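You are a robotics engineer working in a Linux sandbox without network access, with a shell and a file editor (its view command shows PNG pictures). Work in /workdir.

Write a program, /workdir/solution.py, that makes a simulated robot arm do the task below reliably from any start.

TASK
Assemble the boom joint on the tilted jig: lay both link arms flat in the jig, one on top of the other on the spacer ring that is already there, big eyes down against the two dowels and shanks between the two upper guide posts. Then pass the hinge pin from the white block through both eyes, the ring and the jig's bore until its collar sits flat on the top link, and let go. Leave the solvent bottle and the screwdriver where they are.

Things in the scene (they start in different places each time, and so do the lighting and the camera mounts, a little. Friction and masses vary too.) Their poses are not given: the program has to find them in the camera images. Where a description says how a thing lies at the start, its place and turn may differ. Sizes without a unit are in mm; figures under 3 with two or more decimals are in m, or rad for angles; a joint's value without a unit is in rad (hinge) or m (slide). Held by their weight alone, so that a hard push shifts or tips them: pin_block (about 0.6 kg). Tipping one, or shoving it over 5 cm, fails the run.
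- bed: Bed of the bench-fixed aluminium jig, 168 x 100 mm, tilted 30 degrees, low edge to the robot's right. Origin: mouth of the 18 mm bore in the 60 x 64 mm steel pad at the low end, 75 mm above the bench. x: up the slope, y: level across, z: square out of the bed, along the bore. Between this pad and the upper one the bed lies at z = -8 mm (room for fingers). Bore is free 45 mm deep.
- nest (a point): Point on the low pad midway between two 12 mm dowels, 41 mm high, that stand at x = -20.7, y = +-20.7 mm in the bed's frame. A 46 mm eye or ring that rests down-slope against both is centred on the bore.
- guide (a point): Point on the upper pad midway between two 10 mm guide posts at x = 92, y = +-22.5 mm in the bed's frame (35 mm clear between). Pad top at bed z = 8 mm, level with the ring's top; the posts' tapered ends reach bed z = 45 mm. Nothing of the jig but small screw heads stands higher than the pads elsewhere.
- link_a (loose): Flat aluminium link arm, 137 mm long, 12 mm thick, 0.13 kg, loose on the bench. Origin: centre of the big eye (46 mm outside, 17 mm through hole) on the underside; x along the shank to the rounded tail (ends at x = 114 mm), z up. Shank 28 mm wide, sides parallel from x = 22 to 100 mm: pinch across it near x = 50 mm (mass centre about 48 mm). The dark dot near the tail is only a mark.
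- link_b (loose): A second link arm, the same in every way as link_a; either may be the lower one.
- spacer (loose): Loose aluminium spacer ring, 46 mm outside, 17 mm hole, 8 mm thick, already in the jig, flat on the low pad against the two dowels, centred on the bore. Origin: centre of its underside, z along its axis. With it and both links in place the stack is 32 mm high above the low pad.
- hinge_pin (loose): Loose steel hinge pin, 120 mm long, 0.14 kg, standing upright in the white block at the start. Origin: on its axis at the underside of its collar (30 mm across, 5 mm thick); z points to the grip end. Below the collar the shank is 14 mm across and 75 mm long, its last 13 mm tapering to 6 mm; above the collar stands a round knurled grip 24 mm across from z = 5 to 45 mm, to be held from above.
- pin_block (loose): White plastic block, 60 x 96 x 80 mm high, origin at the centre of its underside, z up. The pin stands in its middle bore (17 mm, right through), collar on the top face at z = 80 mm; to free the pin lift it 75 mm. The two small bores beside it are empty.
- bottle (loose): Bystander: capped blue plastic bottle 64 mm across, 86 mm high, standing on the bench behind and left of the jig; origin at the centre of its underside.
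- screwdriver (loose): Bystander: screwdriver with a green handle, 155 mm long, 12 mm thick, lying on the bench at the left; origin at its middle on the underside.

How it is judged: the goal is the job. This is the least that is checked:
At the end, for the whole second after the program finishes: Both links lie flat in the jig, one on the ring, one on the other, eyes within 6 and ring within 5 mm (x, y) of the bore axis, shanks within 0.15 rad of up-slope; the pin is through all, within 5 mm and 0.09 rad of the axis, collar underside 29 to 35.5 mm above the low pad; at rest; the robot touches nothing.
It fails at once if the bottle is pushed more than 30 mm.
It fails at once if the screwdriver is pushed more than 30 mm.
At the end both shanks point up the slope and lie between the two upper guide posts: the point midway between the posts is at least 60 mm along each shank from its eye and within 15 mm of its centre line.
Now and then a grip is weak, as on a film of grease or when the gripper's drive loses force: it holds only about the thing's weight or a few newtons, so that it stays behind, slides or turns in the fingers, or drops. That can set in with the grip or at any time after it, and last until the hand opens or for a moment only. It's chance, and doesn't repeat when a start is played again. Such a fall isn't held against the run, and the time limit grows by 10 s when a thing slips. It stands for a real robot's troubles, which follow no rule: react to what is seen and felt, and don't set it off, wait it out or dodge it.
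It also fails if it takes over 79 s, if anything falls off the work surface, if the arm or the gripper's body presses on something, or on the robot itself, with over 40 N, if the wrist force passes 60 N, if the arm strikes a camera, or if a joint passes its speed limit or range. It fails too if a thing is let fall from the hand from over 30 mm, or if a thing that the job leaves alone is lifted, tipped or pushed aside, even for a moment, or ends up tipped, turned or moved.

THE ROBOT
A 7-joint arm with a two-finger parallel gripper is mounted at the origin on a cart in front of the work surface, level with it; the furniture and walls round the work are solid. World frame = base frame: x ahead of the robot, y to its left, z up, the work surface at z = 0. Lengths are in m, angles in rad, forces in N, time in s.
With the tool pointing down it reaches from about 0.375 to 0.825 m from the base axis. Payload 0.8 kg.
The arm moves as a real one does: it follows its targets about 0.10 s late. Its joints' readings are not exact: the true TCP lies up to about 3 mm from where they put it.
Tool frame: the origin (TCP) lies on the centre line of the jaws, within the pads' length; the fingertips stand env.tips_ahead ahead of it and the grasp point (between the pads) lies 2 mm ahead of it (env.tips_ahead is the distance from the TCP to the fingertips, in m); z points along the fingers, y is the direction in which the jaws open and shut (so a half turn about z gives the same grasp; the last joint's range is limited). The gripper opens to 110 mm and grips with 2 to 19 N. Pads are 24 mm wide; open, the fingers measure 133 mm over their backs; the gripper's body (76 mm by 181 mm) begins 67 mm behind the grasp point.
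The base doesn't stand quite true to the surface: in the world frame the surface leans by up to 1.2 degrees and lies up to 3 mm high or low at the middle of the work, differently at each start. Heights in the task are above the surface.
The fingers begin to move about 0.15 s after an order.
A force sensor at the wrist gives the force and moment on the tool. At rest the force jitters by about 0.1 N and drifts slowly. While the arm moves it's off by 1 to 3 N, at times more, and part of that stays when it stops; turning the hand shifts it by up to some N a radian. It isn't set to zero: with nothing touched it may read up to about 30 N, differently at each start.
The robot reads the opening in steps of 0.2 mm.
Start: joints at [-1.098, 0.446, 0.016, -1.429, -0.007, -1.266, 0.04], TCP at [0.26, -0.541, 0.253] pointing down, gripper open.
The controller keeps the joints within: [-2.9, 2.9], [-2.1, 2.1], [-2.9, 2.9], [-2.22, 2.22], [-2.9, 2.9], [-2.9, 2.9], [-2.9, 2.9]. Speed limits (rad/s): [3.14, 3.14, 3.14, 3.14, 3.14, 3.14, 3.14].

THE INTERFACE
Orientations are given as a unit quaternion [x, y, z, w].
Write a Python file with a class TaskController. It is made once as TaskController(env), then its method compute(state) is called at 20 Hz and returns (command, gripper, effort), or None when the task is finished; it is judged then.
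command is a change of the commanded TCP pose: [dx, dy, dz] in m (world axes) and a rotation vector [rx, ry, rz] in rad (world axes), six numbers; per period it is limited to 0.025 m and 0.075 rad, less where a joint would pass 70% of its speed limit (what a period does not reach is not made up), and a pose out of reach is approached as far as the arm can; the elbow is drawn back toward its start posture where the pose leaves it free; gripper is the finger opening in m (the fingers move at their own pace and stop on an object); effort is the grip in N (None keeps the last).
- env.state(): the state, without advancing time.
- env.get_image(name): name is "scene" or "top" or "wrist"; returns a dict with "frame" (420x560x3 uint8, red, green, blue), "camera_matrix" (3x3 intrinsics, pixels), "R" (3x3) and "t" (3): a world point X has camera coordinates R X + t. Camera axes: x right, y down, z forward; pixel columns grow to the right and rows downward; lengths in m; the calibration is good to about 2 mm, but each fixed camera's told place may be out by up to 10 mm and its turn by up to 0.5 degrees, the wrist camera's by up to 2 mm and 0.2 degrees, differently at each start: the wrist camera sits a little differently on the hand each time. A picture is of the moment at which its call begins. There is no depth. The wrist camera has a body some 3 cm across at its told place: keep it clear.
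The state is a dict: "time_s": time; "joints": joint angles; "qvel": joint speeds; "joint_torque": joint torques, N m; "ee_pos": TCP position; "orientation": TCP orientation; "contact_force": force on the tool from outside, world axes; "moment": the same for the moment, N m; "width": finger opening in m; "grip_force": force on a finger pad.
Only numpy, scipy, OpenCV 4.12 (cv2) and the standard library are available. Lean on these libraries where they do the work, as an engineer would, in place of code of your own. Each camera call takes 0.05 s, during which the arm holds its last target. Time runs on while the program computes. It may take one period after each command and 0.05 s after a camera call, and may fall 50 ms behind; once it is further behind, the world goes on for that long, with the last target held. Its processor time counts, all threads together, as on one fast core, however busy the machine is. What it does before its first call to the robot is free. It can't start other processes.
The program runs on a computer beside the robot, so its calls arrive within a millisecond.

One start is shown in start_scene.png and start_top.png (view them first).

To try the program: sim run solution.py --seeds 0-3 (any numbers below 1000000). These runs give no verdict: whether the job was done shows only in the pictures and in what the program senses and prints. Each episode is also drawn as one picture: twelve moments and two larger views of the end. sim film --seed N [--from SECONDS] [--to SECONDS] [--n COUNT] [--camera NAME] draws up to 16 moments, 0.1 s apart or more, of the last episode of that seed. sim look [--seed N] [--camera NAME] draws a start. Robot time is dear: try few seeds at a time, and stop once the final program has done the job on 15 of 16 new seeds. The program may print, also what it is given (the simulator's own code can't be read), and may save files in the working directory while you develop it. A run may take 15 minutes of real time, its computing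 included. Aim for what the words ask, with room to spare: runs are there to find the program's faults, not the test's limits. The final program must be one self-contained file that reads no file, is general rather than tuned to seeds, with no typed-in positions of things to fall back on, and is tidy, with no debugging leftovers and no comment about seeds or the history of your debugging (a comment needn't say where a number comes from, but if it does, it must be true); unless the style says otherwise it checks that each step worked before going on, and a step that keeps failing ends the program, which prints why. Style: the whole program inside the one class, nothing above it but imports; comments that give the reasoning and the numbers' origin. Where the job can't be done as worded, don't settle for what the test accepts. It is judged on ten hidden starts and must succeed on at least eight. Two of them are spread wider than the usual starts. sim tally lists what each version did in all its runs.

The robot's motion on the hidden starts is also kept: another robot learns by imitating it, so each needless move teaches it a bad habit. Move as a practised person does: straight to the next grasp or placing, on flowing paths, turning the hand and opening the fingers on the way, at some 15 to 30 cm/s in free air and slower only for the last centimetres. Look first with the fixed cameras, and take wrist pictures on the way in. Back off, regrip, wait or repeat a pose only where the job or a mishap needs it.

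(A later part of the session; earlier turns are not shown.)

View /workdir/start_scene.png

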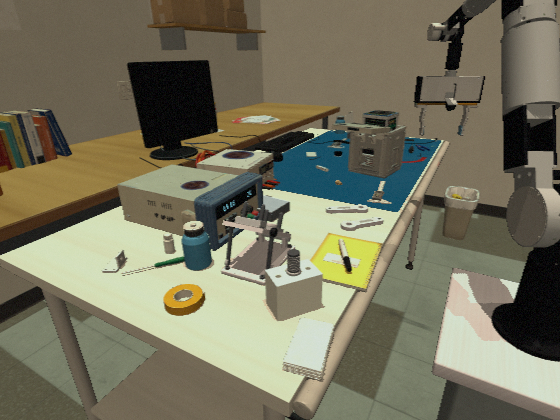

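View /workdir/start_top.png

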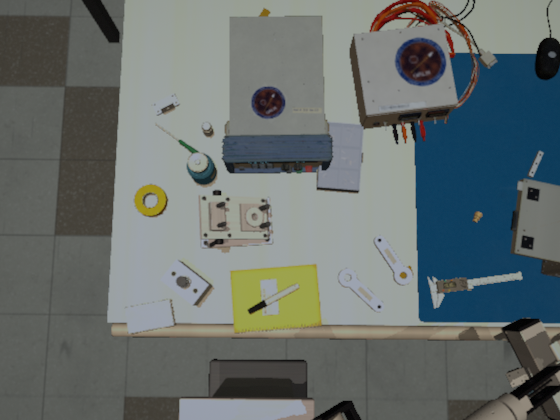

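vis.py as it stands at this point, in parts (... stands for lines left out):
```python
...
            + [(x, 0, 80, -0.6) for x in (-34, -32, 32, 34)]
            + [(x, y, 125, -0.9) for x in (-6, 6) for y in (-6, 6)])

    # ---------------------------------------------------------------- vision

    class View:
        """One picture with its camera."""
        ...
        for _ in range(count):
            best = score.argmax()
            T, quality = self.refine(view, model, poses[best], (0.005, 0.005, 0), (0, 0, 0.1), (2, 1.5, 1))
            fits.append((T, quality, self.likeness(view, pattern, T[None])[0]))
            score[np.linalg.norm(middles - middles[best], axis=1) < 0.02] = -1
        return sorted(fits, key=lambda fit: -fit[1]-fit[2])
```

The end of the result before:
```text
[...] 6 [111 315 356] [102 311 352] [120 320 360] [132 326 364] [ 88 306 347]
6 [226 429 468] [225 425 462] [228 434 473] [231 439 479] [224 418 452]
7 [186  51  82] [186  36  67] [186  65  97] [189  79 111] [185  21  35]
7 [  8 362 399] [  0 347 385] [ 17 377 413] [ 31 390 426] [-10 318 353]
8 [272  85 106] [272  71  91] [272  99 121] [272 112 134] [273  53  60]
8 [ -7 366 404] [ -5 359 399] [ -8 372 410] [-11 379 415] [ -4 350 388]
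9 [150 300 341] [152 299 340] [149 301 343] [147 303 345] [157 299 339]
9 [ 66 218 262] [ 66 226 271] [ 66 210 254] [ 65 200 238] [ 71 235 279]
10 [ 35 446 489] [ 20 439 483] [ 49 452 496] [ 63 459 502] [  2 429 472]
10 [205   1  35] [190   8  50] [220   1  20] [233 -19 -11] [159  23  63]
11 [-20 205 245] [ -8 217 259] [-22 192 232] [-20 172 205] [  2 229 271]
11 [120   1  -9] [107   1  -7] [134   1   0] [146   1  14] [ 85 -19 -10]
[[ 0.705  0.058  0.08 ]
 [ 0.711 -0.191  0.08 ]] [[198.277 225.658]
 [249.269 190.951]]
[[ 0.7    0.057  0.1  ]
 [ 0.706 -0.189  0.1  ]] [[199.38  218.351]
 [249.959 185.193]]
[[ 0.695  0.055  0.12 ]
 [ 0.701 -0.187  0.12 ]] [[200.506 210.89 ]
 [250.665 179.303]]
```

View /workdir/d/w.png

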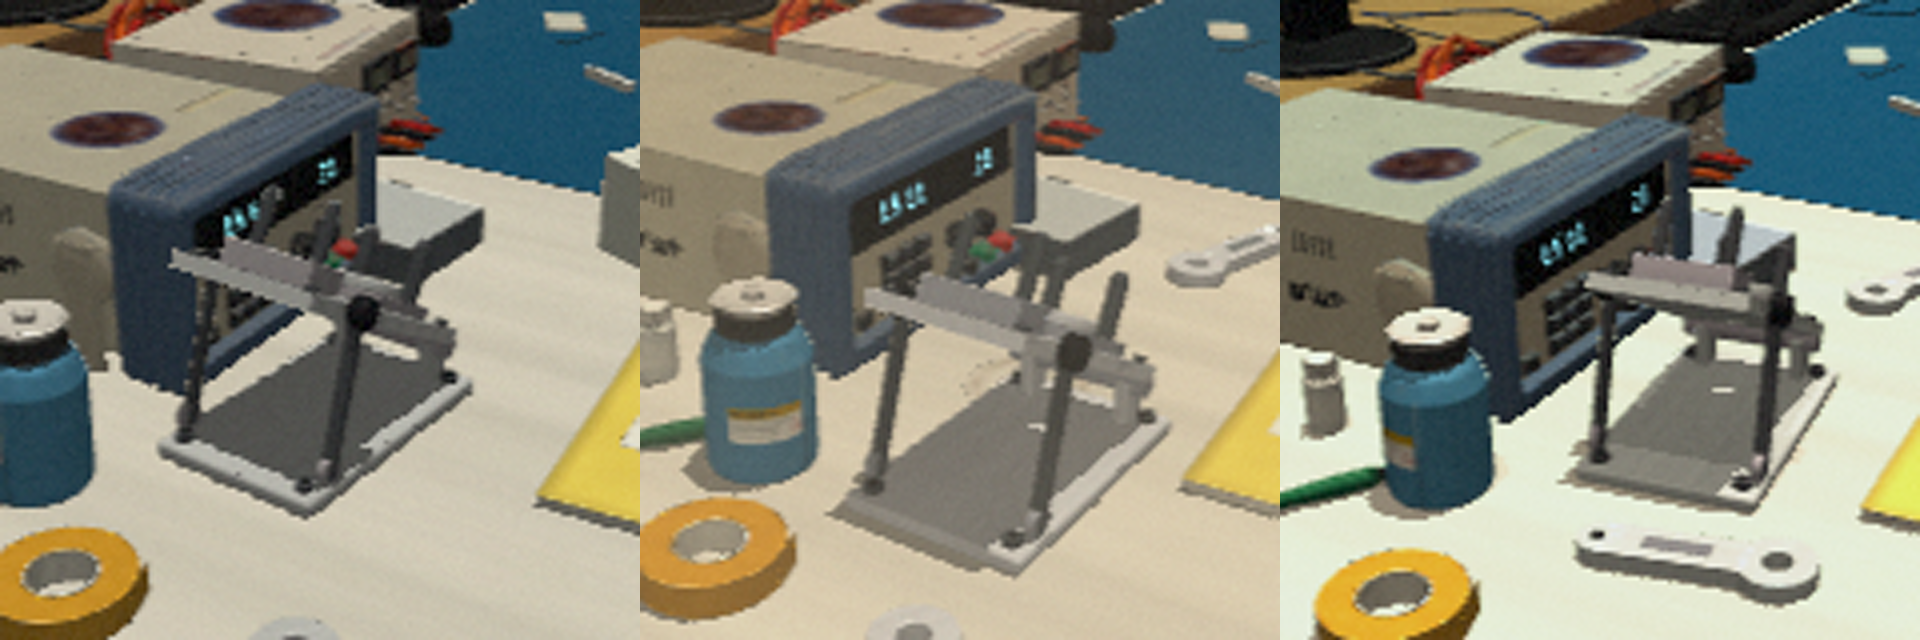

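```bash
cd /workdir; cat > solution.py <<'E'
import itertools

import cv2
import numpy as np
from scipy.spatial.transform import Rotation


class TaskController:
    """Stacks two links in the tilted jig and passes the hinge pin through them."""

    PERIOD = 0.05
    LINK_WIDTH, LINK_THICKNESS, RING_THICKNESS = 0.028, 0.012, 0.008
    PIN_WIDTH, PIN_SHANK, BLOCK_HEIGHT = 0.024, 0.075, 0.080
    SLOPE = np.radians(30)
    DOWN = np.diag([1.0, -1.0, -1.0, 1.0])
    WRIST_DISTORTION = -0.022
    SPEED, TURN_RATE = 0.24, 0.9
    WRIST_RANGE = 2.65
    GRIP = 19.0

    class Mishap(Exception):
        """A step did not work."""

    def __init__(self, env):
        cv2.setNumThreads(1)
        self.build_models()
        self.env = env
        self.state = env.state()
        self.q = self.to_vector(self.hand(), self.azimuth(self.state["ee_pos"]))
        self.sent = [self.q] * 3
        self.strokes = []
        self.opening = self.state["width"]
        self.held_width = None
        self.load = np.zeros((0, 3))
        self.exit = (np.array([0.0, 0.0, 1.0]), 0.0)
        self.poses = {}
        self.registered = False
        self.script = self.job()

    def compute(self, state):
        self.state = state
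        before = self.q
        try:
            next(self.script)
        except StopIteration:
            return None
        turn = self.to_pose(self.q)[:3, :3] @ self.to_pose(before)[:3, :3].T
        return np.r_[self.q[:3] - before[:3], Rotation.from_matrix(turn).as_rotvec()], self.opening, self.GRIP

    def note(self, *a):
        pass

    # ---------------------------------------------------------------- the job

    def job(self):
        try:
            self.survey()
            for level, name in enumerate(self.link_order()):
                held = yield from self.pick_link(name)
                yield from self.place_link(name, held, level)
            held = yield from self.pick_pin()
            yield from self.insert_pin(held)
            yield from self.withdraw()
        except self.Mishap as reason:
            print("Giving up:", reason)

    def survey(self):
        view = self.View(self.env.get_image("top"))
        spots = self.dark_spots(view)
        jig = self.search(view, np.vstack([self.jig_model, self.ring_model]), self.jig_pattern, spots,
                          self.screws[2:4], self.frame((0, 0, 0.075), 0, -self.SLOPE), np.arange(30, 151, 2), 2)
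        block = self.search(view, self.block_model, self.block_pattern, spots, [(33, 0, 80)],
                            np.eye(4), np.arange(0, 360, 6), 4)
        links = self.search(view, self.link_model, self.link_pattern, spots, [(103, 0, 12)],
                            np.eye(4), np.arange(0, 360, 3), 5)
        if not jig or not block or len(links) < 2:
            raise self.Mishap("the top camera does not show the jig, the pin block and two links")
        self.poses = {"jig": jig[0], "block": block[0], "link 1": links[0], "link 2": links[1]}

    def link_order(self):
        def cost(order):
            q, total = self.q, 0.0
            for name in order:
                grasp, _, held = self.choose_grasp(name, q)
                seat = self.to_vector(self.seat(0) @ np.linalg.inv(held), self.azimuth(self.poses["jig"][:3, 3]))
                total += self.duration(grasp - q) + self.duration(seat - grasp)
                q = seat
            return total
        return min(itertools.permutations(["link 1", "link 2"]), key=cost)

    def seat(self, level):
        return self.poses["jig"] @ self.frame((0, 0, self.RING_THICKNESS + level * self.LINK_THICKNESS))

    def choose_grasp(self, name, start):
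        link, jig = self.poses[name], self.poses["jig"]
        azimuth = self.azimuth(link[:3, 3])
        options = []
        for side, x, pitch, aside in itertools.product((0, np.pi), (0.05, 0.042, 0.058), (0, 0.3, -0.3),
                                                       (0, 0.012, -0.012, 0.024, -0.024, 0.034, -0.034)):
            z = 0.0025 + self.env.tips_ahead * np.cos(pitch) + 0.010 * abs(np.sin(pitch))
            centred = self.frame((x, 0, z), side, pitch) @ self.DOWN
            held = np.linalg.inv(centred)
            grasp = self.to_vector(link @ self.frame((0, aside, 0)) @ centred, azimuth)
            if abs(grasp[5] - self.azimuth(grasp)) > self.WRIST_RANGE:
                continue
            seat_yaw = self.heading(jig) - side
            cost = ((abs(grasp[5] - start[5]) + abs(seat_yaw - grasp[5])) / self.TURN_RATE
                    + 100 * abs(aside) + 8 * abs(pitch) + 100 * abs(x - 0.05))
            options.append((cost, grasp, min(self.LINK_WIDTH + 0.022 + 2 * abs(aside), 0.11), held))
        best, choice = np.inf, None
        for cost, grasp, opening, held in sorted(options, key=lambda option: option[0]):
            if cost >= best:
                break
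            room = self.clearance(self.apply(self.to_pose(grasp), self.hand_points(opening)), name)
            cost += 1500 * max(0.012 - room, 0)
            if cost < best:
                best, choice, least = cost, (grasp, opening, held), room
        self.note("grasp", name, choice[0], choice[1], "room", least)
        return choice

    def pick_link(self, name):
        grasp, self.opening, held = self.choose_grasp(name, self.goal())
        offset = np.linalg.inv(self.poses[name]) @ self.to_pose(grasp)

        def target():
            return self.poses[name] @ offset

        def look(view):
            return self.locate(view, name, self.link_model)

        yield from self.travel(target, (0, 0, 1), 0.004, 0.05, look, name)
        yield from self.arrive(target)
        yield from self.grip(self.LINK_WIDTH)
        self.poses.pop(name)
        self.exit = (np.array([0.0, 0.0, 1.0]), 0.02)
        return held

    def place_link(self, name, held, level):
        self.load = self.apply(held, self.link_points)
        jig_model = np.vstack([self.jig_model, self.ring_model]) if level == 0 else self.jig_model
        seen = []

        def target():
            return self.seat(level) @ self.frame((0.003, 0, 0)) @ np.linalg.inv(held)

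        def look(view):
            nonlocal held
            hand = self.hand_in(view)
            T, quality = self.track(view, self.link_model, hand @ held, 0.004, (0.004, 0.002, 0.002), (0.005, 0.02, 0.01))
            self.note("held", quality, np.linalg.inv(hand) @ T)
            if quality > 0.45:
                held = np.linalg.inv(hand) @ T
            view.hide(self.apply(hand @ held, self.link_points))
            return self.locate(view, "jig", jig_model)

        axes = self.poses["jig"][:3, :3]
        yield from self.travel(target, axes[:, 2], 0.006, 0.05 - level * self.LINK_THICKNESS, look)
        axes = self.poses["jig"][:3, :3]
        yield from self.press(target, axes)
        yield from self.release(self.LINK_WIDTH + 0.014)
        self.exit = (axes[:, 2], 0.035)

    def press(self, target, axes):
        tare = self.state["contact_force"]
        for i in range(60):
            force = axes.T @ (self.state["contact_force"] - tare)
            left = axes.T @ (target()[:3, 3] - self.coming()[:3])
            self.note("press", force, left * 1000, axes.T @ (target()[:3, 3] - self.state["ee_pos"]) * 1000)
            if force[2] > 3 or left[2] > 0.005:
                break
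            yield from self.step(axes @ [0.3 * left[0], 0.3 * left[1], -0.0007])
        for i in range(20):
            force = axes.T @ (self.state["contact_force"] - tare)
            self.note("slide", force, axes.T @ (target()[:3, 3] - self.coming()[:3]) * 1000, axes.T @ (target()[:3, 3] - self.state["ee_pos"]) * 1000)
            if force[0] > 5:
                break
            yield from self.step(axes @ [-0.0005, 0, np.clip(0.00005 * (force[2] - 1.5), -0.0005, 0.0005)])

    def pick_pin(self):
        yaw = self.goal()[5]

        def target():
            return self.frame(self.apply(self.poses["block"], (0, 0, self.BLOCK_HEIGHT + 0.027)), yaw) @ self.DOWN

        def look(view):
            return self.locate(view, "block", self.block_model)

        self.opening = self.PIN_WIDTH + 0.026
        yield from self.travel(target, (0, 0, 1), 0.002, 0.055, look)
        yield from self.arrive(target)
        yield from self.grip(self.PIN_WIDTH)
        self.exit = (np.array([0.0, 0.0, 1.0]), self.PIN_SHANK + 0.006)
        held = np.linalg.inv(self.hand()) @ self.frame(self.apply(self.poses["block"], (0, 0, self.BLOCK_HEIGHT)), yaw)
        self.note("pin", held)
        return held

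    def insert_pin(self, held):
        self.load = self.apply(held, [(0, 0, z) for z in np.linspace(-self.PIN_SHANK, 0, 6)])
        spin = np.pi * np.round((self.goal()[5] - self.heading(self.poses["jig"])) / np.pi)

        def target():
            return self.seat(2) @ self.frame((0, 0, self.PIN_SHANK), spin) @ np.linalg.inv(held)

        def look(view):
            return self.locate(view, "jig", self.jig_model)

        yield from self.travel(target, self.poses["jig"][:3, 2], 0.006, 0.025, look)
        axes = self.poses["jig"][:3, :3]
        tare = self.state["contact_force"]
        for i in range(100):
            force = axes.T @ (self.state["contact_force"] - tare)
            left = axes.T @ (target()[:3, 3] - self.coming()[:3]) - (0, 0, self.PIN_SHANK)
            self.note("insert", force, left * 1000)
            if force[2] > 6 or left[2] > 0.005:
                break
            side = 0.00005 * (force[:2] - np.clip(force[:2], -1.5, 1.5)) + (0.3 * left[:2] if i < 4 else 0)
            yield from self.step(axes @ [*side, -np.clip(-0.25 * left[2], 0.0007, 0.0015 if left[2] < -0.055 else 0.003)])
        yield from self.release(self.PIN_WIDTH + 0.02)
        self.exit = (axes[:, 2], 0.045)

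    def withdraw(self):
        self.add_stroke(np.r_[0.07 * self.exit[0], 0, 0, 0])
        while self.strokes:
            yield from self.step()
        self.wrist_view()

    # ---------------------------------------------------------------- gripper

    def grip(self, width):
        self.opening = 0.0
        for _ in range(30):
            before = self.state["width"]
            yield from self.step()
            self.note("grip", self.state["width"], self.state["grip_force"], self.state["contact_force"])
            if self.state["grip_force"] > 0.5 * self.GRIP and before - self.state["width"] < 0.0005:
                break
        if abs(self.state["width"] - width) > 0.003:
            raise self.Mishap("the fingers closed to %.1f mm" % (1000 * self.state["width"]))
        self.held_width = self.state["width"]

    def release(self, opening):
        width, self.held_width, self.load = self.held_width, None, np.zeros((0, 3))
        self.opening = opening
        for _ in range(20):
            yield from self.step()
            if self.state["width"] > width + 0.004:
                break

    # ---------------------------------------------------------------- motion

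    def step(self, shift=(0, 0, 0)):
        self.q = self.q + np.r_[shift, 0, 0, 0] + sum(stroke.pop(0) for stroke in self.strokes)
        self.strokes = [stroke for stroke in self.strokes if stroke]
        self.sent = self.sent[1:] + [self.q]
        yield
        if self.held_width and self.state["width"] < self.held_width - 0.006:
            raise self.Mishap("the part slipped out of the fingers")

    def goal(self):
        return self.q + sum(sum(stroke) for stroke in self.strokes)

    def coming(self):
        return self.state["ee_pos"] + (self.goal() - self.sent[0])[:3]

    def duration(self, change):
        distance, angle = np.linalg.norm(change[:3]), np.linalg.norm(change[3:])
        return max(np.hypot(distance / self.SPEED, angle / self.TURN_RATE), 2.2 * np.sqrt(distance + 0.1 * angle))

    def ease(self, seconds):
        u = np.linspace(0, 1, max(int(np.ceil(seconds / self.PERIOD)), 2) + 1)
        return u * u * (3 - 2 * u)

    def add_stroke(self, change, seconds=None):
        self.strokes.append(list(np.diff(self.ease(seconds or self.duration(change)))[:, None] * change))

    def route(self, end, entry, straight_in, ignore):
        start = self.goal()
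        out, straight_out = np.r_[self.exit[0], 0, 0, 0], self.exit[1]
        back = np.r_[entry, 0, 0, 0]
        points = np.vstack([self.hand_points(max(self.opening, self.held_width or 0)), self.load])

        def room(path):
            return self.clearance(self.apply(self.to_pose(path), points), ignore)

        routes = []
        for extra_out, extra_in, arch in itertools.product((0.025, 0.06, 0.11), (0.025, 0.06, 0.11), (0, 0.03, 0.06, 0.1)):
            rise, fall = out * (straight_out + extra_out) * (straight_out > 0), -back * (straight_in + extra_in)
            cross = end - start - rise - fall
            a, c = self.ease(self.duration(rise)), self.ease(1.25 * self.duration(fall))
            b = self.ease(np.hypot(self.duration(cross), 2 * arch / self.SPEED))
            begin = max(np.searchsorted(a, straight_out / (straight_out + extra_out)) - 1, 0)
            finish = begin + len(b) - 1
            drop = max(finish - np.searchsorted(c, extra_in / (straight_in + extra_in)), 0)
            ticks = np.arange(max(drop + len(c), len(a)))
            a, b, c = (s[np.clip(ticks - first, 0, len(s) - 1)] for s, first in ((a, 0), (b, begin), (c, drop)))
            path = start + np.outer(a, rise) + np.outer(b, cross) + np.outer(c, fall)
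            path[:, 2] += arch * 4 * b * (1 - b)
            length = np.linalg.norm(np.diff(path[:, :3], axis=0), axis=1).sum()
            routes.append((len(path) * self.PERIOD + 3 * length, path, begin, finish, b))
        least = room(np.array([start + out * straight_out, end + back * straight_in])) - 0.002
        best = None
        for _, path, begin, finish, b in sorted(routes, key=lambda r: r[0]):
            k = np.arange(begin + 1, finish, 3)
            need = np.minimum(np.minimum(least[0] + 0.1 * b[k], least[1] + 0.1 * (1 - b[k])), 0.025)
            spare = (room(path[k]) - need).min()
            if best is None or spare > best[0]:
                best = (spare, path, finish)
            if spare >= 0:
                break
        self.note("route", best[0], len(best[1]), best[2], best[1][:, 2].max(), least)
        return best[1:]

    def travel(self, target, entry, short, straight_in, look, ignore=None):
        def end():
            pose = target()
            return self.to_vector(pose, self.azimuth(pose[:3, 3])) + np.r_[short * np.asarray(entry), 0, 0, 0]

        path, finish = self.route(end(), entry, straight_in, ignore)
        self.strokes.append(list(np.diff(path, axis=0)))
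        away = np.linalg.norm((path - path[-1]) * (1, 1, 1, 0.2, 0.2, 0.1), axis=1)
        looks = {np.flatnonzero(away > min(d, 0.9 * away.max()))[-1] for d in (straight_in + 0.085, straight_in + 0.025, straight_in - 0.015)}
        found = False
        for tick in range(len(path) - 2):
            yield from self.step()
            if tick in looks and look(self.wrist_view()):
                found = True
                self.add_stroke(end() - self.goal(), 0.3)
            if tick == max(looks) and not found:
                raise self.Mishap("the wrist camera did not find its target")

    def arrive(self, target):
        tare = self.state["contact_force"]
        for _ in range(20):
            left = target()[:3, 3] - self.coming()
            self.note("arrive", left * 1000, self.state["contact_force"] - tare)
            if self.state["contact_force"][2] - tare[2] > 4:
                yield from self.step(self.state["ee_pos"] - self.q[:3] + (0, 0, 0.002))
                return
            if np.linalg.norm(left) < 0.0007:
                return
            yield from self.step(np.clip(0.6 * left, -0.0012, 0.0012))

    # ---------------------------------------------------------------- clearance

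    def hand_points(self, opening):
        fingers = [(x, side * (opening / 2 + y), z) for x in (-0.012, 0.012) for side in (-1, 1)
                   for y, z in ((0, self.env.tips_ahead), (0.010, self.env.tips_ahead), (0.012, -0.025))]
        return np.vstack([self.body_points, fingers])

    def clearance(self, points, ignore=None):
        """Least distance from each set of points to the things on the bench."""
        least = np.full(points.shape[:-2], 1.0)
        for name, pose in self.poses.items():
            if name == ignore:
                continue
            local = self.apply(np.linalg.inv(self.frame(pose[:3, 3], self.heading(pose))), points)
            x, y, z = local[..., 0], abs(local[..., 1]), local[..., 2]
            for x0, x1, half, top, slope in self.solids[name.split()[0]]:
                gaps = np.stack([np.maximum(x0 - x, x - x1), y - half,
                                 (z - top - slope * np.minimum(x, x1)) / np.hypot(1, slope)])
                distance = np.sqrt((np.maximum(gaps, 0) ** 2).sum(0)) + np.minimum(gaps.max(0), 0)
                least = np.minimum(least, distance.min(-1))
        return least

    # ---------------------------------------------------------------- poses

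    def hand(self):
        T = self.frame(self.state["ee_pos"])
        T[:3, :3] = Rotation.from_quat(self.state["orientation"]).as_matrix()
        return T

    def hand_in(self, view):
        return view.hand

    def to_pose(self, q):
        q = np.asarray(q)
        T = np.tile(np.eye(4), q.shape[:-1] + (1, 1))
        turn = Rotation.from_rotvec(q[..., 3:] * (1, 1, 0)) * Rotation.from_rotvec(q[..., 3:] * (0, 0, 1))
        T[..., :3, :3], T[..., :3, 3] = turn.as_matrix(), q[..., :3]
        return T @ self.DOWN

    @staticmethod
    def to_vector(T, near_yaw):
        up = -T[:3, 2]
        tilt = np.array([-up[1], up[0]]) / np.sinc(np.arccos(np.clip(up[2], -1, 1)) / np.pi)
        level = T[:2, 0] - up[:2] * T[2, 0] / (1 + up[2])
        yaw = np.arctan2(level[1], level[0])
        return np.r_[T[:3, 3], tilt, near_yaw + (yaw - near_yaw + np.pi) % (2 * np.pi) - np.pi]

    @staticmethod
    def azimuth(point):
        return np.arctan2(point[1], point[0])

    def wrist_view(self):
        self.state = self.env.state()
        view = self.View(self.env.get_image("wrist"), self.WRIST_DISTORTION)
        view.hand = self.hand()
        half = self.state["width"] / 2
        for side in (-1, 1):
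            view.hide(self.apply(view.hand, [(x * wide, side * (half + y), z) for x in (-1, 1) for y in (-0.001, back)
                                             for wide, z in ()] or
                                 [(x * wide, side * (half + y), z) for x in (-1, 1)
                                  for wide, back, z in ((0.011, 0.009, 0.015), (0.014, 0.014, -0.03), (0.016, 0.016, -0.065))
                                  for y in (-0.001, back)]) if False else self.apply(view.hand, [
                (x * wide, side * (half + y), z) for x in (-1, 1)
                for wide, back, z in ((0.011, 0.009, 0.015), (0.014, 0.014, -0.03), (0.016, 0.016, -0.065))
                for y in (-0.001, back)]))
        return view

    def locate(self, view, name, model):
        before = self.poses[name]
        window = 0.010 if self.registered else 0.028
        T, quality = self.track(view, model, before, window, 0.005, (0.008, 0.008, 0.03))
        self.note("locate", name, quality, T, (T - before)[:3, 3] * 1000)
        if quality < 0.5:
            return False
        if not self.registered:
            for pose in self.poses.values():
                pose[:3, 3] += (T - before)[:3, 3] if pose is not before else 0
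            self.registered = True
        self.poses[name] = T
        return True

E
python3 - <<'E'
s=open('/workdir/solution.py').read()
i=s.index("            view.hide(self.apply(view.hand, [(x * wide");j=s.index("        return view\n\n    def locate")
s=s[:i]+'''            view.hide(self.apply(view.hand, [
                (x * wide, side * (half + y), z) for x in (-1, 1)
                for wide, back, z in ((0.011, 0.009, 0.015), (0.014, 0.014, -0.03), (0.016, 0.016, -0.065))
                for y in (-0.001, back)]))
'''+s[j:]
v=open('/workdir/vis.py').read(); v=v[v.index("    # -----"):]
v=v.replace('''            fits.append((T, quality, self.likeness(view, pattern, T[None])[0]))
''','''            fits.append((T, quality + self.likeness(view, pattern, T[None])[0]))
''').replace("return sorted(fits, key=lambda fit: -fit[1]-fit[2])","return [T for T, merit in sorted(fits, key=lambda fit: -fit[1]) if merit > 1.3]")
v=v.replace('''
    # ---------------------------------------------------------------- vision''','''        self.link_points = np.array([(x, y * side, z) for x, y in ((-23, 10), (-10, 23), (12, 23), (50, 14), (85, 14), (114, 12))
                                     for side in (-1, 1) for z in (0, 12)]) / 1000
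        body = [(x, y, -65) for x in np.linspace(-38, 38, 5) for y in np.linspace(-90.5, 90.5, 10)]
        body += [(x, y, -115) for x in (-38, 38) for y in np.linspace(-90.5, 90.5, 7)]
        body += [(79 + x, -21 + y, -120) for x in (-17, 17) for y in (-17, 17)]
        self.body_points = np.array(body) / 1000
        self.solids = {
            "jig": [(-0.040, 0.121, 0.050, -0.004, 0.577), (0.070, 0.105, 0.066, 0.035, 0),
                    (0.053, 0.082, 0.028, 0.087, 0), (-0.044, -0.012, 0.027, 0.029, 0)],
            "block": [(-0.048, 0.048, 0.030, 0.080, 0), (-0.013, 0.013, 0.013, 0.125, 0)],
            "link": [(-0.023, 0.023, 0.023, 0.012, 0), (0, 0.114, 0.014, 0.012, 0)]}

    # ---------------------------------------------------------------- vision''')
open('/workdir/solution.py','w').write(s+v)
E
cat > mk.py <<'E'
s=open('/workdir/solution.py').read()
s+='''

import pickle, os, time
_Base=TaskController
class TaskController(_Base):
    def __init__(s,env):
        s.L=[];s.V=[];s.S=[];s.key=None
        super().__init__(env)
    def note(s,*a):
        o=[]
        for x in a:
            if isinstance(x,np.ndarray) and x.shape==(4,4): x=np.r_[x[:3,3]*1e3,Rotation.from_matrix(x[:3,:3]).as_euler('ZYX',degrees=True)]
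            o.append(x)
        s.L.append((s.state['time_s'],o))
    def track(s,view,model,T,*a,**k):
        r=super().track(view,model,T,*a,**k); view.fits.append((model,T.copy(),r[0].copy(),r[1])); return r
    class View(_Base.View):
        all=[]
        def __init__(v,shot,*a):
            super().__init__(shot,*a); v.shot=shot; v.fits=[]; v.all.append(v)
    def compute(s,st):
        s.S.append((st,s.q,s.opening))
        try: r=super().compute(st)
        except Exception:
            s.dump(); raise
        if r is None: s.dump()
        return r
    def dump(s):
        key='%.4f'%s.View.all[0].centre[0]+'%.4f'%s.View.all[0].centre[1]
        fin={n:s.env.get_image(n) for n in ('top','scene','wrist')}
        pickle.dump(dict(L=s.L,S=s.S,fin=fin,poses=s.poses,V=[dict(shot=v.shot,fits=v.fits,free=np.packbits(v.free),hand=getattr(v,'hand',None),dist=v.distortion) for v in s.View.all]),open('d/r%s.pkl'%key,'wb'))
        print('KEY',key)
'''
open('/workdir/dev.py','w').write(s)
E
cat > run.sh <<'E'
#!/bin/bash
cd /workdir; python3 mk.py; sim run ${2:-dev.py} --seeds $1 > d/out.txt 2>&1
python3 - <<'P'
import re,os
seed=None
for l in open('d/out.txt'):
    m=re.match(r'seed (\d+):',l)
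    if m: seed=m[1]
    m=re.search(r'KEY (\S+)',l)
    if m: os.replace(f'd/r{m[1]}.pkl',f'd/run{seed}.pkl')
    elif 'printed:' not in l: print(l.rstrip().replace('(forces smoothed over 0.04 s; joint_speed as a share of its limit)',''))
P
E
chmod +x run.sh
cat > show.py <<'E'
import pickle,sys,numpy as np,cv2
from solution import TaskController as C
np.set_printoptions(precision=2,suppress=True,linewidth=170)
d=pickle.load(open(f'd/run{sys.argv[1]}.pkl','rb'));skip=sys.argv[2].split(',') if len(sys.argv)>2 else []
for t,o in d['L']:
    if o[0] not in skip: print('%.2f'%t,*[('%.4f'%x if isinstance(x,(float,np.floating)) else x) for x in o])
A=[]
for i,r in enumerate(d['V']):
    v=C.View(r['shot'],r['dist']);a=np.clip(v.frame*1.25,0,255).astype(np.uint8)
    fr=np.unpackbits(r['free']).reshape(420,560);cv2.drawContours(a,cv2.findContours(1-fr,cv2.RETR_LIST,cv2.CHAIN_APPROX_NONE)[0],-1,(0,160,0),1)
    for j,(m,T0,T,q) in enumerate(r['fits']):
        for u in v.project(C.apply(T,m[:,:3])): cv2.circle(a,tuple(np.round(np.clip(u,-99,999)).astype(int).tolist()),1,(255,0,0),-1)
        cv2.putText(a,'%.2f'%q,(40+50*j,20),0,.5,(255,255,0))
    cv2.putText(a,str(i),(5,20),0,.5,(255,255,0));A.append(a)
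if len(sys.argv)>3: A=eval('A[%s]'%sys.argv[3])
else: A=A[1:]
while len(A)%4: A.append(A[0]*0)
cv2.imwrite('d/w.png',np.vstack([np.hstack(A[i:i+4]) for i in range(0,len(A),4)])[...,::-1])
E
./run.sh 0; python3 show.py 0
```

View /workdir/d/w.png

```text
seed 0: ran (25.97 s, 0.27 s of it while the program computed)
  peaks : {'wrist_N': 9.55, 'joint_speed': 0.51}
seed 0 drawn, picture: /workdir/pics/film_14_0.png
1 run
0.00 grasp link 1 [ 0.49  0.24  0.02 -0.    0.    0.67] 0.0500 room 0.0316
0.00 grasp link 2 [ 0.56 -0.27  0.02  0.    0.    0.08] 0.0500 room 0.0932
0.00 grasp link 2 [ 0.56 -0.27  0.02  0.    0.    0.08] 0.0500 room 0.0932
0.00 grasp link 1 [ 0.49  0.24  0.02 -0.    0.    0.67] 0.0500 room 0.0316
0.00 grasp link 2 [ 0.56 -0.27  0.02  0.    0.    0.08] 0.0500 room 0.0932
0.00 route 0.0210 54 45 0.2518 [0.22 0.11]
2.12 locate link 2 0.8556 [ 502.52 -271.33   -0.54    4.06    0.     -0.01] [-5.    2.93 -0.54]
2.47 locate link 2 0.8161 [ 501.93 -272.6    -0.81    4.15    0.01   -0.01] [-0.59 -1.27 -0.27]
2.72 locate link 2 0.7778 [ 501.94 -273.      0.      4.1     0.      0.  ] [ 0.01 -0.4   0.81]
3.07 arrive [-0.2   0.87 -4.69] [0. 0. 0.]
3.12 arrive [ 0.21  0.17 -3.43] [ 0.37 -0.42 -0.42]
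3.17 arrive [ 0.14 -0.19 -1.98] [-0.3  -0.47 -0.44]
3.22 arrive [-0.12  0.15 -1.08] [-0.07 -0.75  0.38]
3.27 arrive [-0.02 -0.07 -0.34] [ 0.28 -0.35  0.4 ]
3.32 grip 0.0500 0.0000 [ -1.88   4.06 -11.83]
3.37 grip 0.0500 0.0000 [ -2.25   4.21 -11.68]
3.42 grip 0.0500 0.0000 [ -2.32   4.5  -11.61]
3.47 grip 0.0469 0.0001 [ -2.31   4.62 -11.71]
3.52 grip 0.0413 0.9496 [ -2.35   6.24 -10.02]
3.57 grip 0.0346 0.7966 [ -2.22   5.76 -10.05]
3.62 grip 0.0279 11.9770 [-2.06  6.04 -7.71]
3.67 grip 0.0279 19.4981 [-1.35  5.59 -9.6 ]
3.67 route 0.0032 61 51 0.1857 [0.06 0.01]
5.37 held 0.7273 [-48.85   0.94  15.24  -0.02   0.05 179.99]
5.37 locate jig 0.5504 [572.47   5.09  78.51 102.14 -29.97  -0.12] [-1.04 -3.48  4.03]
6.02 held 0.7292 [-48.73   0.97  15.27  -0.07   0.32 179.99]
6.02 locate jig 0.7591 [573.3    4.81  80.51 102.82 -29.95  -0.5 ] [ 0.82 -0.28  2.  ]
6.42 held 0.7917 [-48.66   0.92  15.3   -0.08   0.51 179.98]
6.42 locate jig 0.5588 [573.66   4.72  79.98 102.89 -29.89  -0.53] [ 0.36 -0.09 -0.52]
6.77 press [0. 0. 0.] [-0.41  0.   -6.54] [ -0.5   -0.07 -13.61]
6.82 press [ 0.07 -0.22  0.05] [-0.34 -0.23 -5.88] [-0.48 -0.24 -9.84]
6.87 press [ 0.69 -0.21  0.6 ] [-0.2  -0.2  -5.11] [-0.42 -0.26 -7.35]
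6.92 press [0.69 0.32 0.56] [-0.11 -0.02 -4.54] [-0.27 -0.15 -5.94]
6.97 press [0.38 0.01 0.6 ] [ 0.03  0.01 -3.7 ] [-0.07 -0.05 -5.1 ]
7.02 press [ 0.41 -0.    0.62] [ 0.12 -0.08 -3.  ] [ 0.1  -0.09 -4.4 ]
7.07 press [0.42 0.02 0.74] [ 0.16 -0.12 -2.33] [ 0.2  -0.14 -3.73]
7.12 press [ 0.65 -0.03  0.65] [ 0.17 -0.14 -1.64] [ 0.25 -0.2  -3.04]
7.17 press [ 0.93 -0.23  0.86] [ 0.14 -0.17 -0.92] [ 0.24 -0.25 -2.32]
7.22 press [ 0.57 -0.05  0.39] [ 0.1  -0.2  -0.16] [ 0.19 -0.3  -1.56]
7.27 press [0.55 0.07 0.29] [ 0.06 -0.22  0.62] [ 0.14 -0.33 -0.78]
7.32 press [ 0.49 -0.23  3.5 ] [ 0.1  -0.23  1.26] [ 0.15 -0.35 -0.14]
7.32 slide [ 0.49 -0.23  3.5 ] [ 0.1  -0.23  1.26] [ 0.15 -0.35 -0.14]
7.37 slide [ 1.02 -0.51  4.55] [ 0.69 -0.33  0.89] [ 0.21 -0.4   0.29]
7.42 slide [ 1.83 -0.02  7.82] [ 1.37 -0.45  0.24] [ 0.37 -0.45  0.49]
7.47 slide [ 1.47 -0.    6.3 ] [ 1.87 -0.44  0.01] [ 0.87 -0.44  0.48]
7.52 slide [ 1.16 -0.37  5.51] [ 2.42 -0.4  -0.08] [ 1.42 -0.4   0.47]
7.57 slide [ 1.17 -0.42  4.88] [ 2.87 -0.45  0.02] [ 1.87 -0.45  0.46]
7.62 slide [ 1.13 -0.24  4.47] [ 3.32 -0.46  0.07] [ 2.32 -0.46  0.44]
7.67 slide [ 0.96 -0.13  3.74] [ 3.76 -0.44  0.09] [ 2.76 -0.44  0.41]
7.72 slide [ 1.39 -0.55  3.54] [ 4.15 -0.39  0.12] [ 3.15 -0.39  0.38]
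7.77 slide [ 1.59 -0.45  3.28] [ 4.34 -0.24  0.16] [ 3.34 -0.24  0.37]
7.82 slide [ 1.89 -0.81  2.7 ] [ 4.57 -0.06  0.15] [ 3.57 -0.06  0.34]
7.87 slide [ 2.   -0.99  2.55] [4.81 0.13 0.16] [3.81 0.13 0.3 ]
7.92 slide [ 2.78 -1.25  1.98] [5.05 0.33 0.16] [4.05 0.33 0.27]
7.97 slide [ 2.75 -1.39  1.71] [5.27 0.5  0.17] [4.27 0.5  0.24]
8.02 slide [ 3.75 -1.01  2.25] [5.32 0.54 0.22] [4.32 0.54 0.25]
8.07 slide [ 4.96 -0.78  2.28] [5.37 0.56 0.21] [4.37 0.56 0.26]
8.12 slide [ 6.15 -0.44  2.63] [5.41 0.57 0.19] [4.41 0.57 0.27]
8.37 grasp link 1 [ 0.48  0.25  0.02 -0.    0.    0.67] 0.0500 room 0.0363
8.37 route 0.0023 51 42 0.2232 [0.02 0.03]
10.17 locate link 1 0.8982 [435.36 208.43   2.68  38.09   0.04  -0.  ] [-5.69 -5.68  3.22]
10.42 locate link 1 0.8480 [435.46 208.09   3.96  38.04   0.05   0.  ] [ 0.1  -0.34  1.28]
10.67 locate link 1 0.7444 [435.73 208.11   5.31  38.01   0.03   0.  ] [0.27 0.01 1.35]
10.97 arrive [-2.12 -0.13 -6.24] [0. 0. 0.]
11.02 arrive [-0.18  0.34 -4.6 ] [ 0.11 -0.6   0.5 ]
11.07 arrive [ 0.65  0.4  -2.8 ] [ 0.17 -0.22  0.06]
11.12 arrive [-0.21  0.14 -1.62] [-0.8  -0.76  0.32]
11.17 arrive [ 0.08  0.01 -0.45] [-0.91 -0.02  0.45]
11.22 grip 0.0500 0.0000 [ -3.35   1.79 -12.31]
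11.27 grip 0.0500 0.0000 [ -3.12   1.43 -11.59]
11.32 grip 0.0500 0.0000 [ -3.24   1.25 -11.74]
11.37 grip 0.0469 0.0000 [ -3.18   1.38 -11.61]
11.42 grip 0.0413 0.0000 [ -3.09   1.13 -11.74]
11.47 grip 0.0346 0.0000 [ -3.12   1.38 -11.84]
11.52 grip 0.0279 11.9938 [ -3.58   1.85 -10.53]
11.57 grip 0.0279 18.9960 [ -2.69   1.69 -10.55]
11.57 route -0.0002 56 48 0.3044 [0.03 0.01]
13.57 held 0.7222 [-48.97   0.89  16.05   0.03   0.26 179.99]
13.57 locate jig 0.6010 [572.8    4.99  78.59 102.6  -29.91  -0.4 ] [-0.86  0.26 -1.39]
13.92 held 0.7083 [-48.87   0.91  15.98  -0.04   0.36 179.98]
13.92 locate jig 0.7196 [573.62   5.14  79.42 102.91 -29.97  -0.61] [0.82 0.15 0.83]
14.17 held 0.7292 [-48.81   0.88  16.08  -0.05   0.54 179.97]
14.17 locate jig 0.4865 [573.59   6.19  79.66 103.04 -29.86  -0.67] [-0.02  1.05  0.24]
14.42 press [0. 0. 0.] [ 1.    0.16 -8.71] [  0.99   0.17 -16.22]
14.47 press [0.41 0.08 0.31] [ 0.3  -0.13 -7.7 ] [  0.6   -0.08 -11.84]
14.52 press [0.74 0.2  0.  ] [-0.15 -0.27 -6.44] [ 0.24 -0.26 -8.72]
14.57 press [0.12 0.41 0.4 ] [-0.09 -0.16 -5.46] [-0.05 -0.28 -6.86]
14.62 press [0.1  0.44 0.34] [-0.11  0.03 -4.44] [-0.19 -0.1  -5.84]
14.67 press [0.14 0.39 0.47] [-0.14  0.16 -3.75] [-0.2   0.12 -5.15]
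14.72 press [0.   0.39 0.5 ] [-0.1   0.19 -3.1 ] [-0.17  0.25 -4.5 ]
14.77 press [0.45 0.21 0.55] [-0.08  0.16 -2.39] [-0.15  0.26 -3.79]
14.82 press [0.45 0.48 0.45] [-0.07  0.09 -1.62] [-0.13  0.2  -3.02]
14.87 press [-0.02  0.59  0.05] [-0.07  0.03 -0.83] [-0.12  0.1  -2.23]
14.92 press [-0.19  0.43  0.31] [-0.08 -0.01 -0.04] [-0.12  0.02 -1.44]
14.97 press [0.35 0.53 0.52] [-0.08 -0.03  0.73] [-0.13 -0.03 -0.67]
15.02 press [-0.06  0.73  0.38] [-0.08 -0.03  1.47] [-0.13 -0.05  0.07]
15.07 press [0.75 0.73 2.7 ] [0.01 0.08 1.86] [-0.04  0.06  0.46]
15.12 press [0.67 0.53 2.87] [0.19 0.26 2.17] [0.17 0.27 0.77]
15.17 press [0.97 0.65 2.72] [0.19 0.25 2.73] [0.25 0.35 1.33]
15.22 press [0.47 0.14 2.74] [0.15 0.17 3.47] [0.26 0.32 2.07]
15.27 press [ 0.34 -0.47  2.78] [0.02 0.23 4.28] [0.13 0.35 2.88]
15.32 press [ 0.35 -0.42  2.66] [-0.12  0.31  5.1 ] [-0.07  0.43  3.7 ]
15.32 slide [ 0.35 -0.42  2.66] [-0.12  0.31  5.1 ] [-0.07  0.43  3.7 ]
15.37 slide [1.56 0.27 7.74] [0.35 0.37 4.66] [-0.14  0.44  4.02]
15.42 slide [1.75 0.96 8.09] [0.86 0.44 3.66] [-0.14  0.44  4.03]
15.47 slide [1.64 0.63 8.  ] [0.87 0.44 3.38] [-0.13  0.44  4.03]
15.52 slide [2.05 1.01 9.36] [0.88 0.45 3.38] [-0.12  0.45  4.03]
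15.57 slide [ 2.5   0.89 10.56] [0.9  0.45 3.32] [-0.1   0.45  4.04]
15.62 slide [ 2.3   0.28 10.95] [0.9  0.45 3.19] [-0.1   0.45  4.04]
15.67 slide [ 2.89 -0.87 10.2 ] [0.94 0.42 3.11] [-0.06  0.42  4.04]
15.72 slide [ 3.78 -1.95 10.1 ] [1.   0.34 3.13] [-0.    0.34  4.04]
15.77 slide [ 3.51 -2.25  9.6 ] [1.02 0.29 3.17] [0.02 0.29 4.04]
15.82 slide [ 3.68 -2.25  8.72] [1.03 0.25 3.2 ] [0.03 0.25 4.03]
15.87 slide [ 4.15 -2.28  7.93] [1.06 0.22 3.26] [0.06 0.22 4.02]
15.92 slide [ 4.32 -2.24  7.47] [1.09 0.19 3.34] [0.09 0.19 4.02]
15.97 slide [ 4.81 -2.26  7.08] [1.12 0.17 3.39] [0.12 0.17 4.01]
16.02 slide [ 5.15 -2.07  6.91] [1.15 0.15 3.43] [0.15 0.15 4.01]
16.27 route 0.0097 45 36 0.2656 [0.03 0.03]
17.67 locate block 0.6667 [ 399.67 -339.52    0.17  -84.96   -0.05   -0.1 ] [ 3.64 -5.14  0.71]
17.97 locate block 0.6281 [ 399.55 -339.32    0.49  -84.87   -0.19    0.06] [-0.12  0.21  0.32]
18.22 locate block 0.5833 [ 399.82 -339.38    1.06  -84.79   -0.38    0.18] [ 0.27 -0.06  0.57]
18.57 arrive [-1.52  1.42 -4.49] [0. 0. 0.]
18.62 arrive [ 0.07  0.39 -2.94] [ 0.32  0.21 -0.43]
18.67 arrive [ 0.7  -0.23 -1.17] [ 0.47 -0.72 -0.86]
18.72 arrive [ 0.02  0.26 -0.46] [ 0.54 -0.2  -0.32]
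18.77 grip 0.0500 0.0000 [  0.12  -3.55 -11.6 ]
18.82 grip 0.0500 0.0000 [  0.28  -2.96 -11.61]
18.87 grip 0.0500 0.0000 [  0.39  -3.26 -11.64]
18.92 grip 0.0469 0.0000 [  0.48  -3.4  -11.59]
18.97 grip 0.0413 0.0000 [  0.28  -3.35 -11.62]
19.02 grip 0.0346 0.0000 [  0.31  -3.78 -11.61]
19.07 grip 0.0277 0.0000 [  0.17  -3.6  -11.62]
19.12 grip 0.0236 18.9932 [ -0.08  -3.61 -10.66]
19.17 grip 0.0236 18.9909 [-0.17 -3.55 -9.73]
19.17 pin [  -0.18    0.81   27.06   -0.04   -0.03 -179.97]
19.17 route 0.0025 41 35 0.3055 [-0.01  0.02]
20.57 locate jig 0.7212 [573.05   5.34  79.58 102.54 -30.    -0.39] [-0.57  0.2   0.16]
20.82 locate jig 0.7000 [572.78   5.09  81.   102.69 -30.    -0.43] [-0.27 -0.25  1.42]
21.12 locate jig 0.7045 [573.26   5.1   80.01 102.95 -30.05  -0.61] [ 0.47  0.02 -0.99]
21.27 insert [0. 0. 0.] [ -0.07   0.03 -80.61]
21.32 insert [-0.01  0.66 -0.45] [  0.19   0.12 -80.65]
21.37 insert [-0.04  0.57  0.04] [  0.17   0.07 -79.29]
21.42 insert [ 0.38  0.33 -0.19] [  0.    -0.03 -77.97]
21.47 insert [-0.45  0.56 -0.09] [ -0.02  -0.05 -76.12]
21.52 insert [-0.24  0.73 -0.16] [ -0.01  -0.05 -74.5 ]
21.57 insert [ 0.02  0.11 -0.57] [ -0.    -0.05 -72.95]
21.62 insert [-0.06  0.34 -0.31] [  0.02  -0.03 -71.4 ]
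21.67 insert [-0.02  0.31 -0.48] [  0.01  -0.02 -69.86]
21.72 insert [-0.13  0.36 -0.  ] [ -0.02  -0.02 -68.31]
21.77 insert [ 0.44  0.07 -0.05] [ -0.05  -0.02 -66.76]
21.82 insert [-0.09 -0.14 -0.14] [ -0.08  -0.03 -65.21]
21.87 insert [0.08 0.15 0.41] [ -0.09  -0.03 -63.67]
21.92 insert [0.33 0.36 0.44] [ -0.11  -0.03 -62.13]
21.97 insert [ 0.14  0.58 -0.01] [ -0.13  -0.04 -60.61]
22.02 insert [-0.07  0.32 -0.23] [ -0.14  -0.04 -59.09]
22.07 insert [-0.05  0.18  0.39] [ -0.15  -0.04 -57.57]
22.12 insert [-0.46  0.23  0.06] [ -0.15  -0.04 -56.07]
22.17 insert [-0.09  0.46 -0.41] [ -0.15  -0.04 -54.56]
22.22 insert [-0.3   0.42  0.17] [ -0.13  -0.01 -51.51]
22.27 insert [0.13 0.31 0.55] [ -0.05   0.11 -48.02]
22.32 insert [ 0.45 -0.01  0.14] [ -0.03   0.12 -45.42]
22.37 insert [ 0.52  0.32 -0.54] [ -0.08   0.04 -42.42]
22.42 insert [-0.17  0.74 -0.32] [ -0.13  -0.03 -39.31]
22.47 insert [ 0.07  0.83 -0.33] [ -0.17  -0.08 -36.21]
22.52 insert [ 0.53  0.34 -0.19] [ -0.19  -0.09 -33.16]
22.57 insert [0.13 0.65 0.25] [ -0.2   -0.08 -30.15]
22.62 insert [-0.03  1.36  0.33] [ -0.2   -0.07 -27.16]
22.67 insert [-0.12  0.49  0.09] [ -0.19  -0.06 -24.18]
22.72 insert [-0.19  0.47  0.14] [ -0.19  -0.05 -21.2 ]
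22.77 insert [-0.13  0.68  0.44] [ -0.18  -0.05 -18.22]
22.82 insert [ 0.04 -0.12 -0.55] [ -0.18  -0.04 -15.23]
22.87 insert [ 0.24 -0.43 -0.5 ] [ -0.17  -0.05 -12.23]
22.92 insert [0.35 0.53 0.35] [-0.17 -0.04 -9.24]
22.97 insert [-0.17  1.23 -0.5 ] [-0.17 -0.06 -6.96]
23.02 insert [ 0.41  0.95 -0.41] [-0.22 -0.13 -5.46]
23.07 insert [0.27 1.02 0.31] [-0.27 -0.19 -4.1 ]
23.12 insert [ 0.07  0.53 -0.34] [-0.27 -0.2  -3.06]
23.17 insert [ 0.06  0.7  -0.39] [-0.26 -0.17 -2.36]
23.22 insert [ 0.01  0.52 -0.23] [-0.23 -0.12 -1.75]
23.27 insert [-0.13  0.58 -0.07] [-0.19 -0.07 -1.09]
23.32 insert [-0.07  0.42 -0.15] [-0.14 -0.02 -0.45]
23.37 insert [0.14 0.2  0.06] [-0.12  0.    0.19]
23.42 insert [ 0.03  0.45 -0.13] [-0.11  0.    0.87]
23.47 insert [-0.43  0.57  0.05] [-0.1  -0.    1.57]
23.52 insert [0.67 1.02 3.8 ] [0.01 0.07 1.8 ]
23.57 insert [0.17 0.62 4.21] [0.24 0.39 1.79]
23.62 insert [0.65 1.29 7.09] [0.42 0.56 1.84]
```

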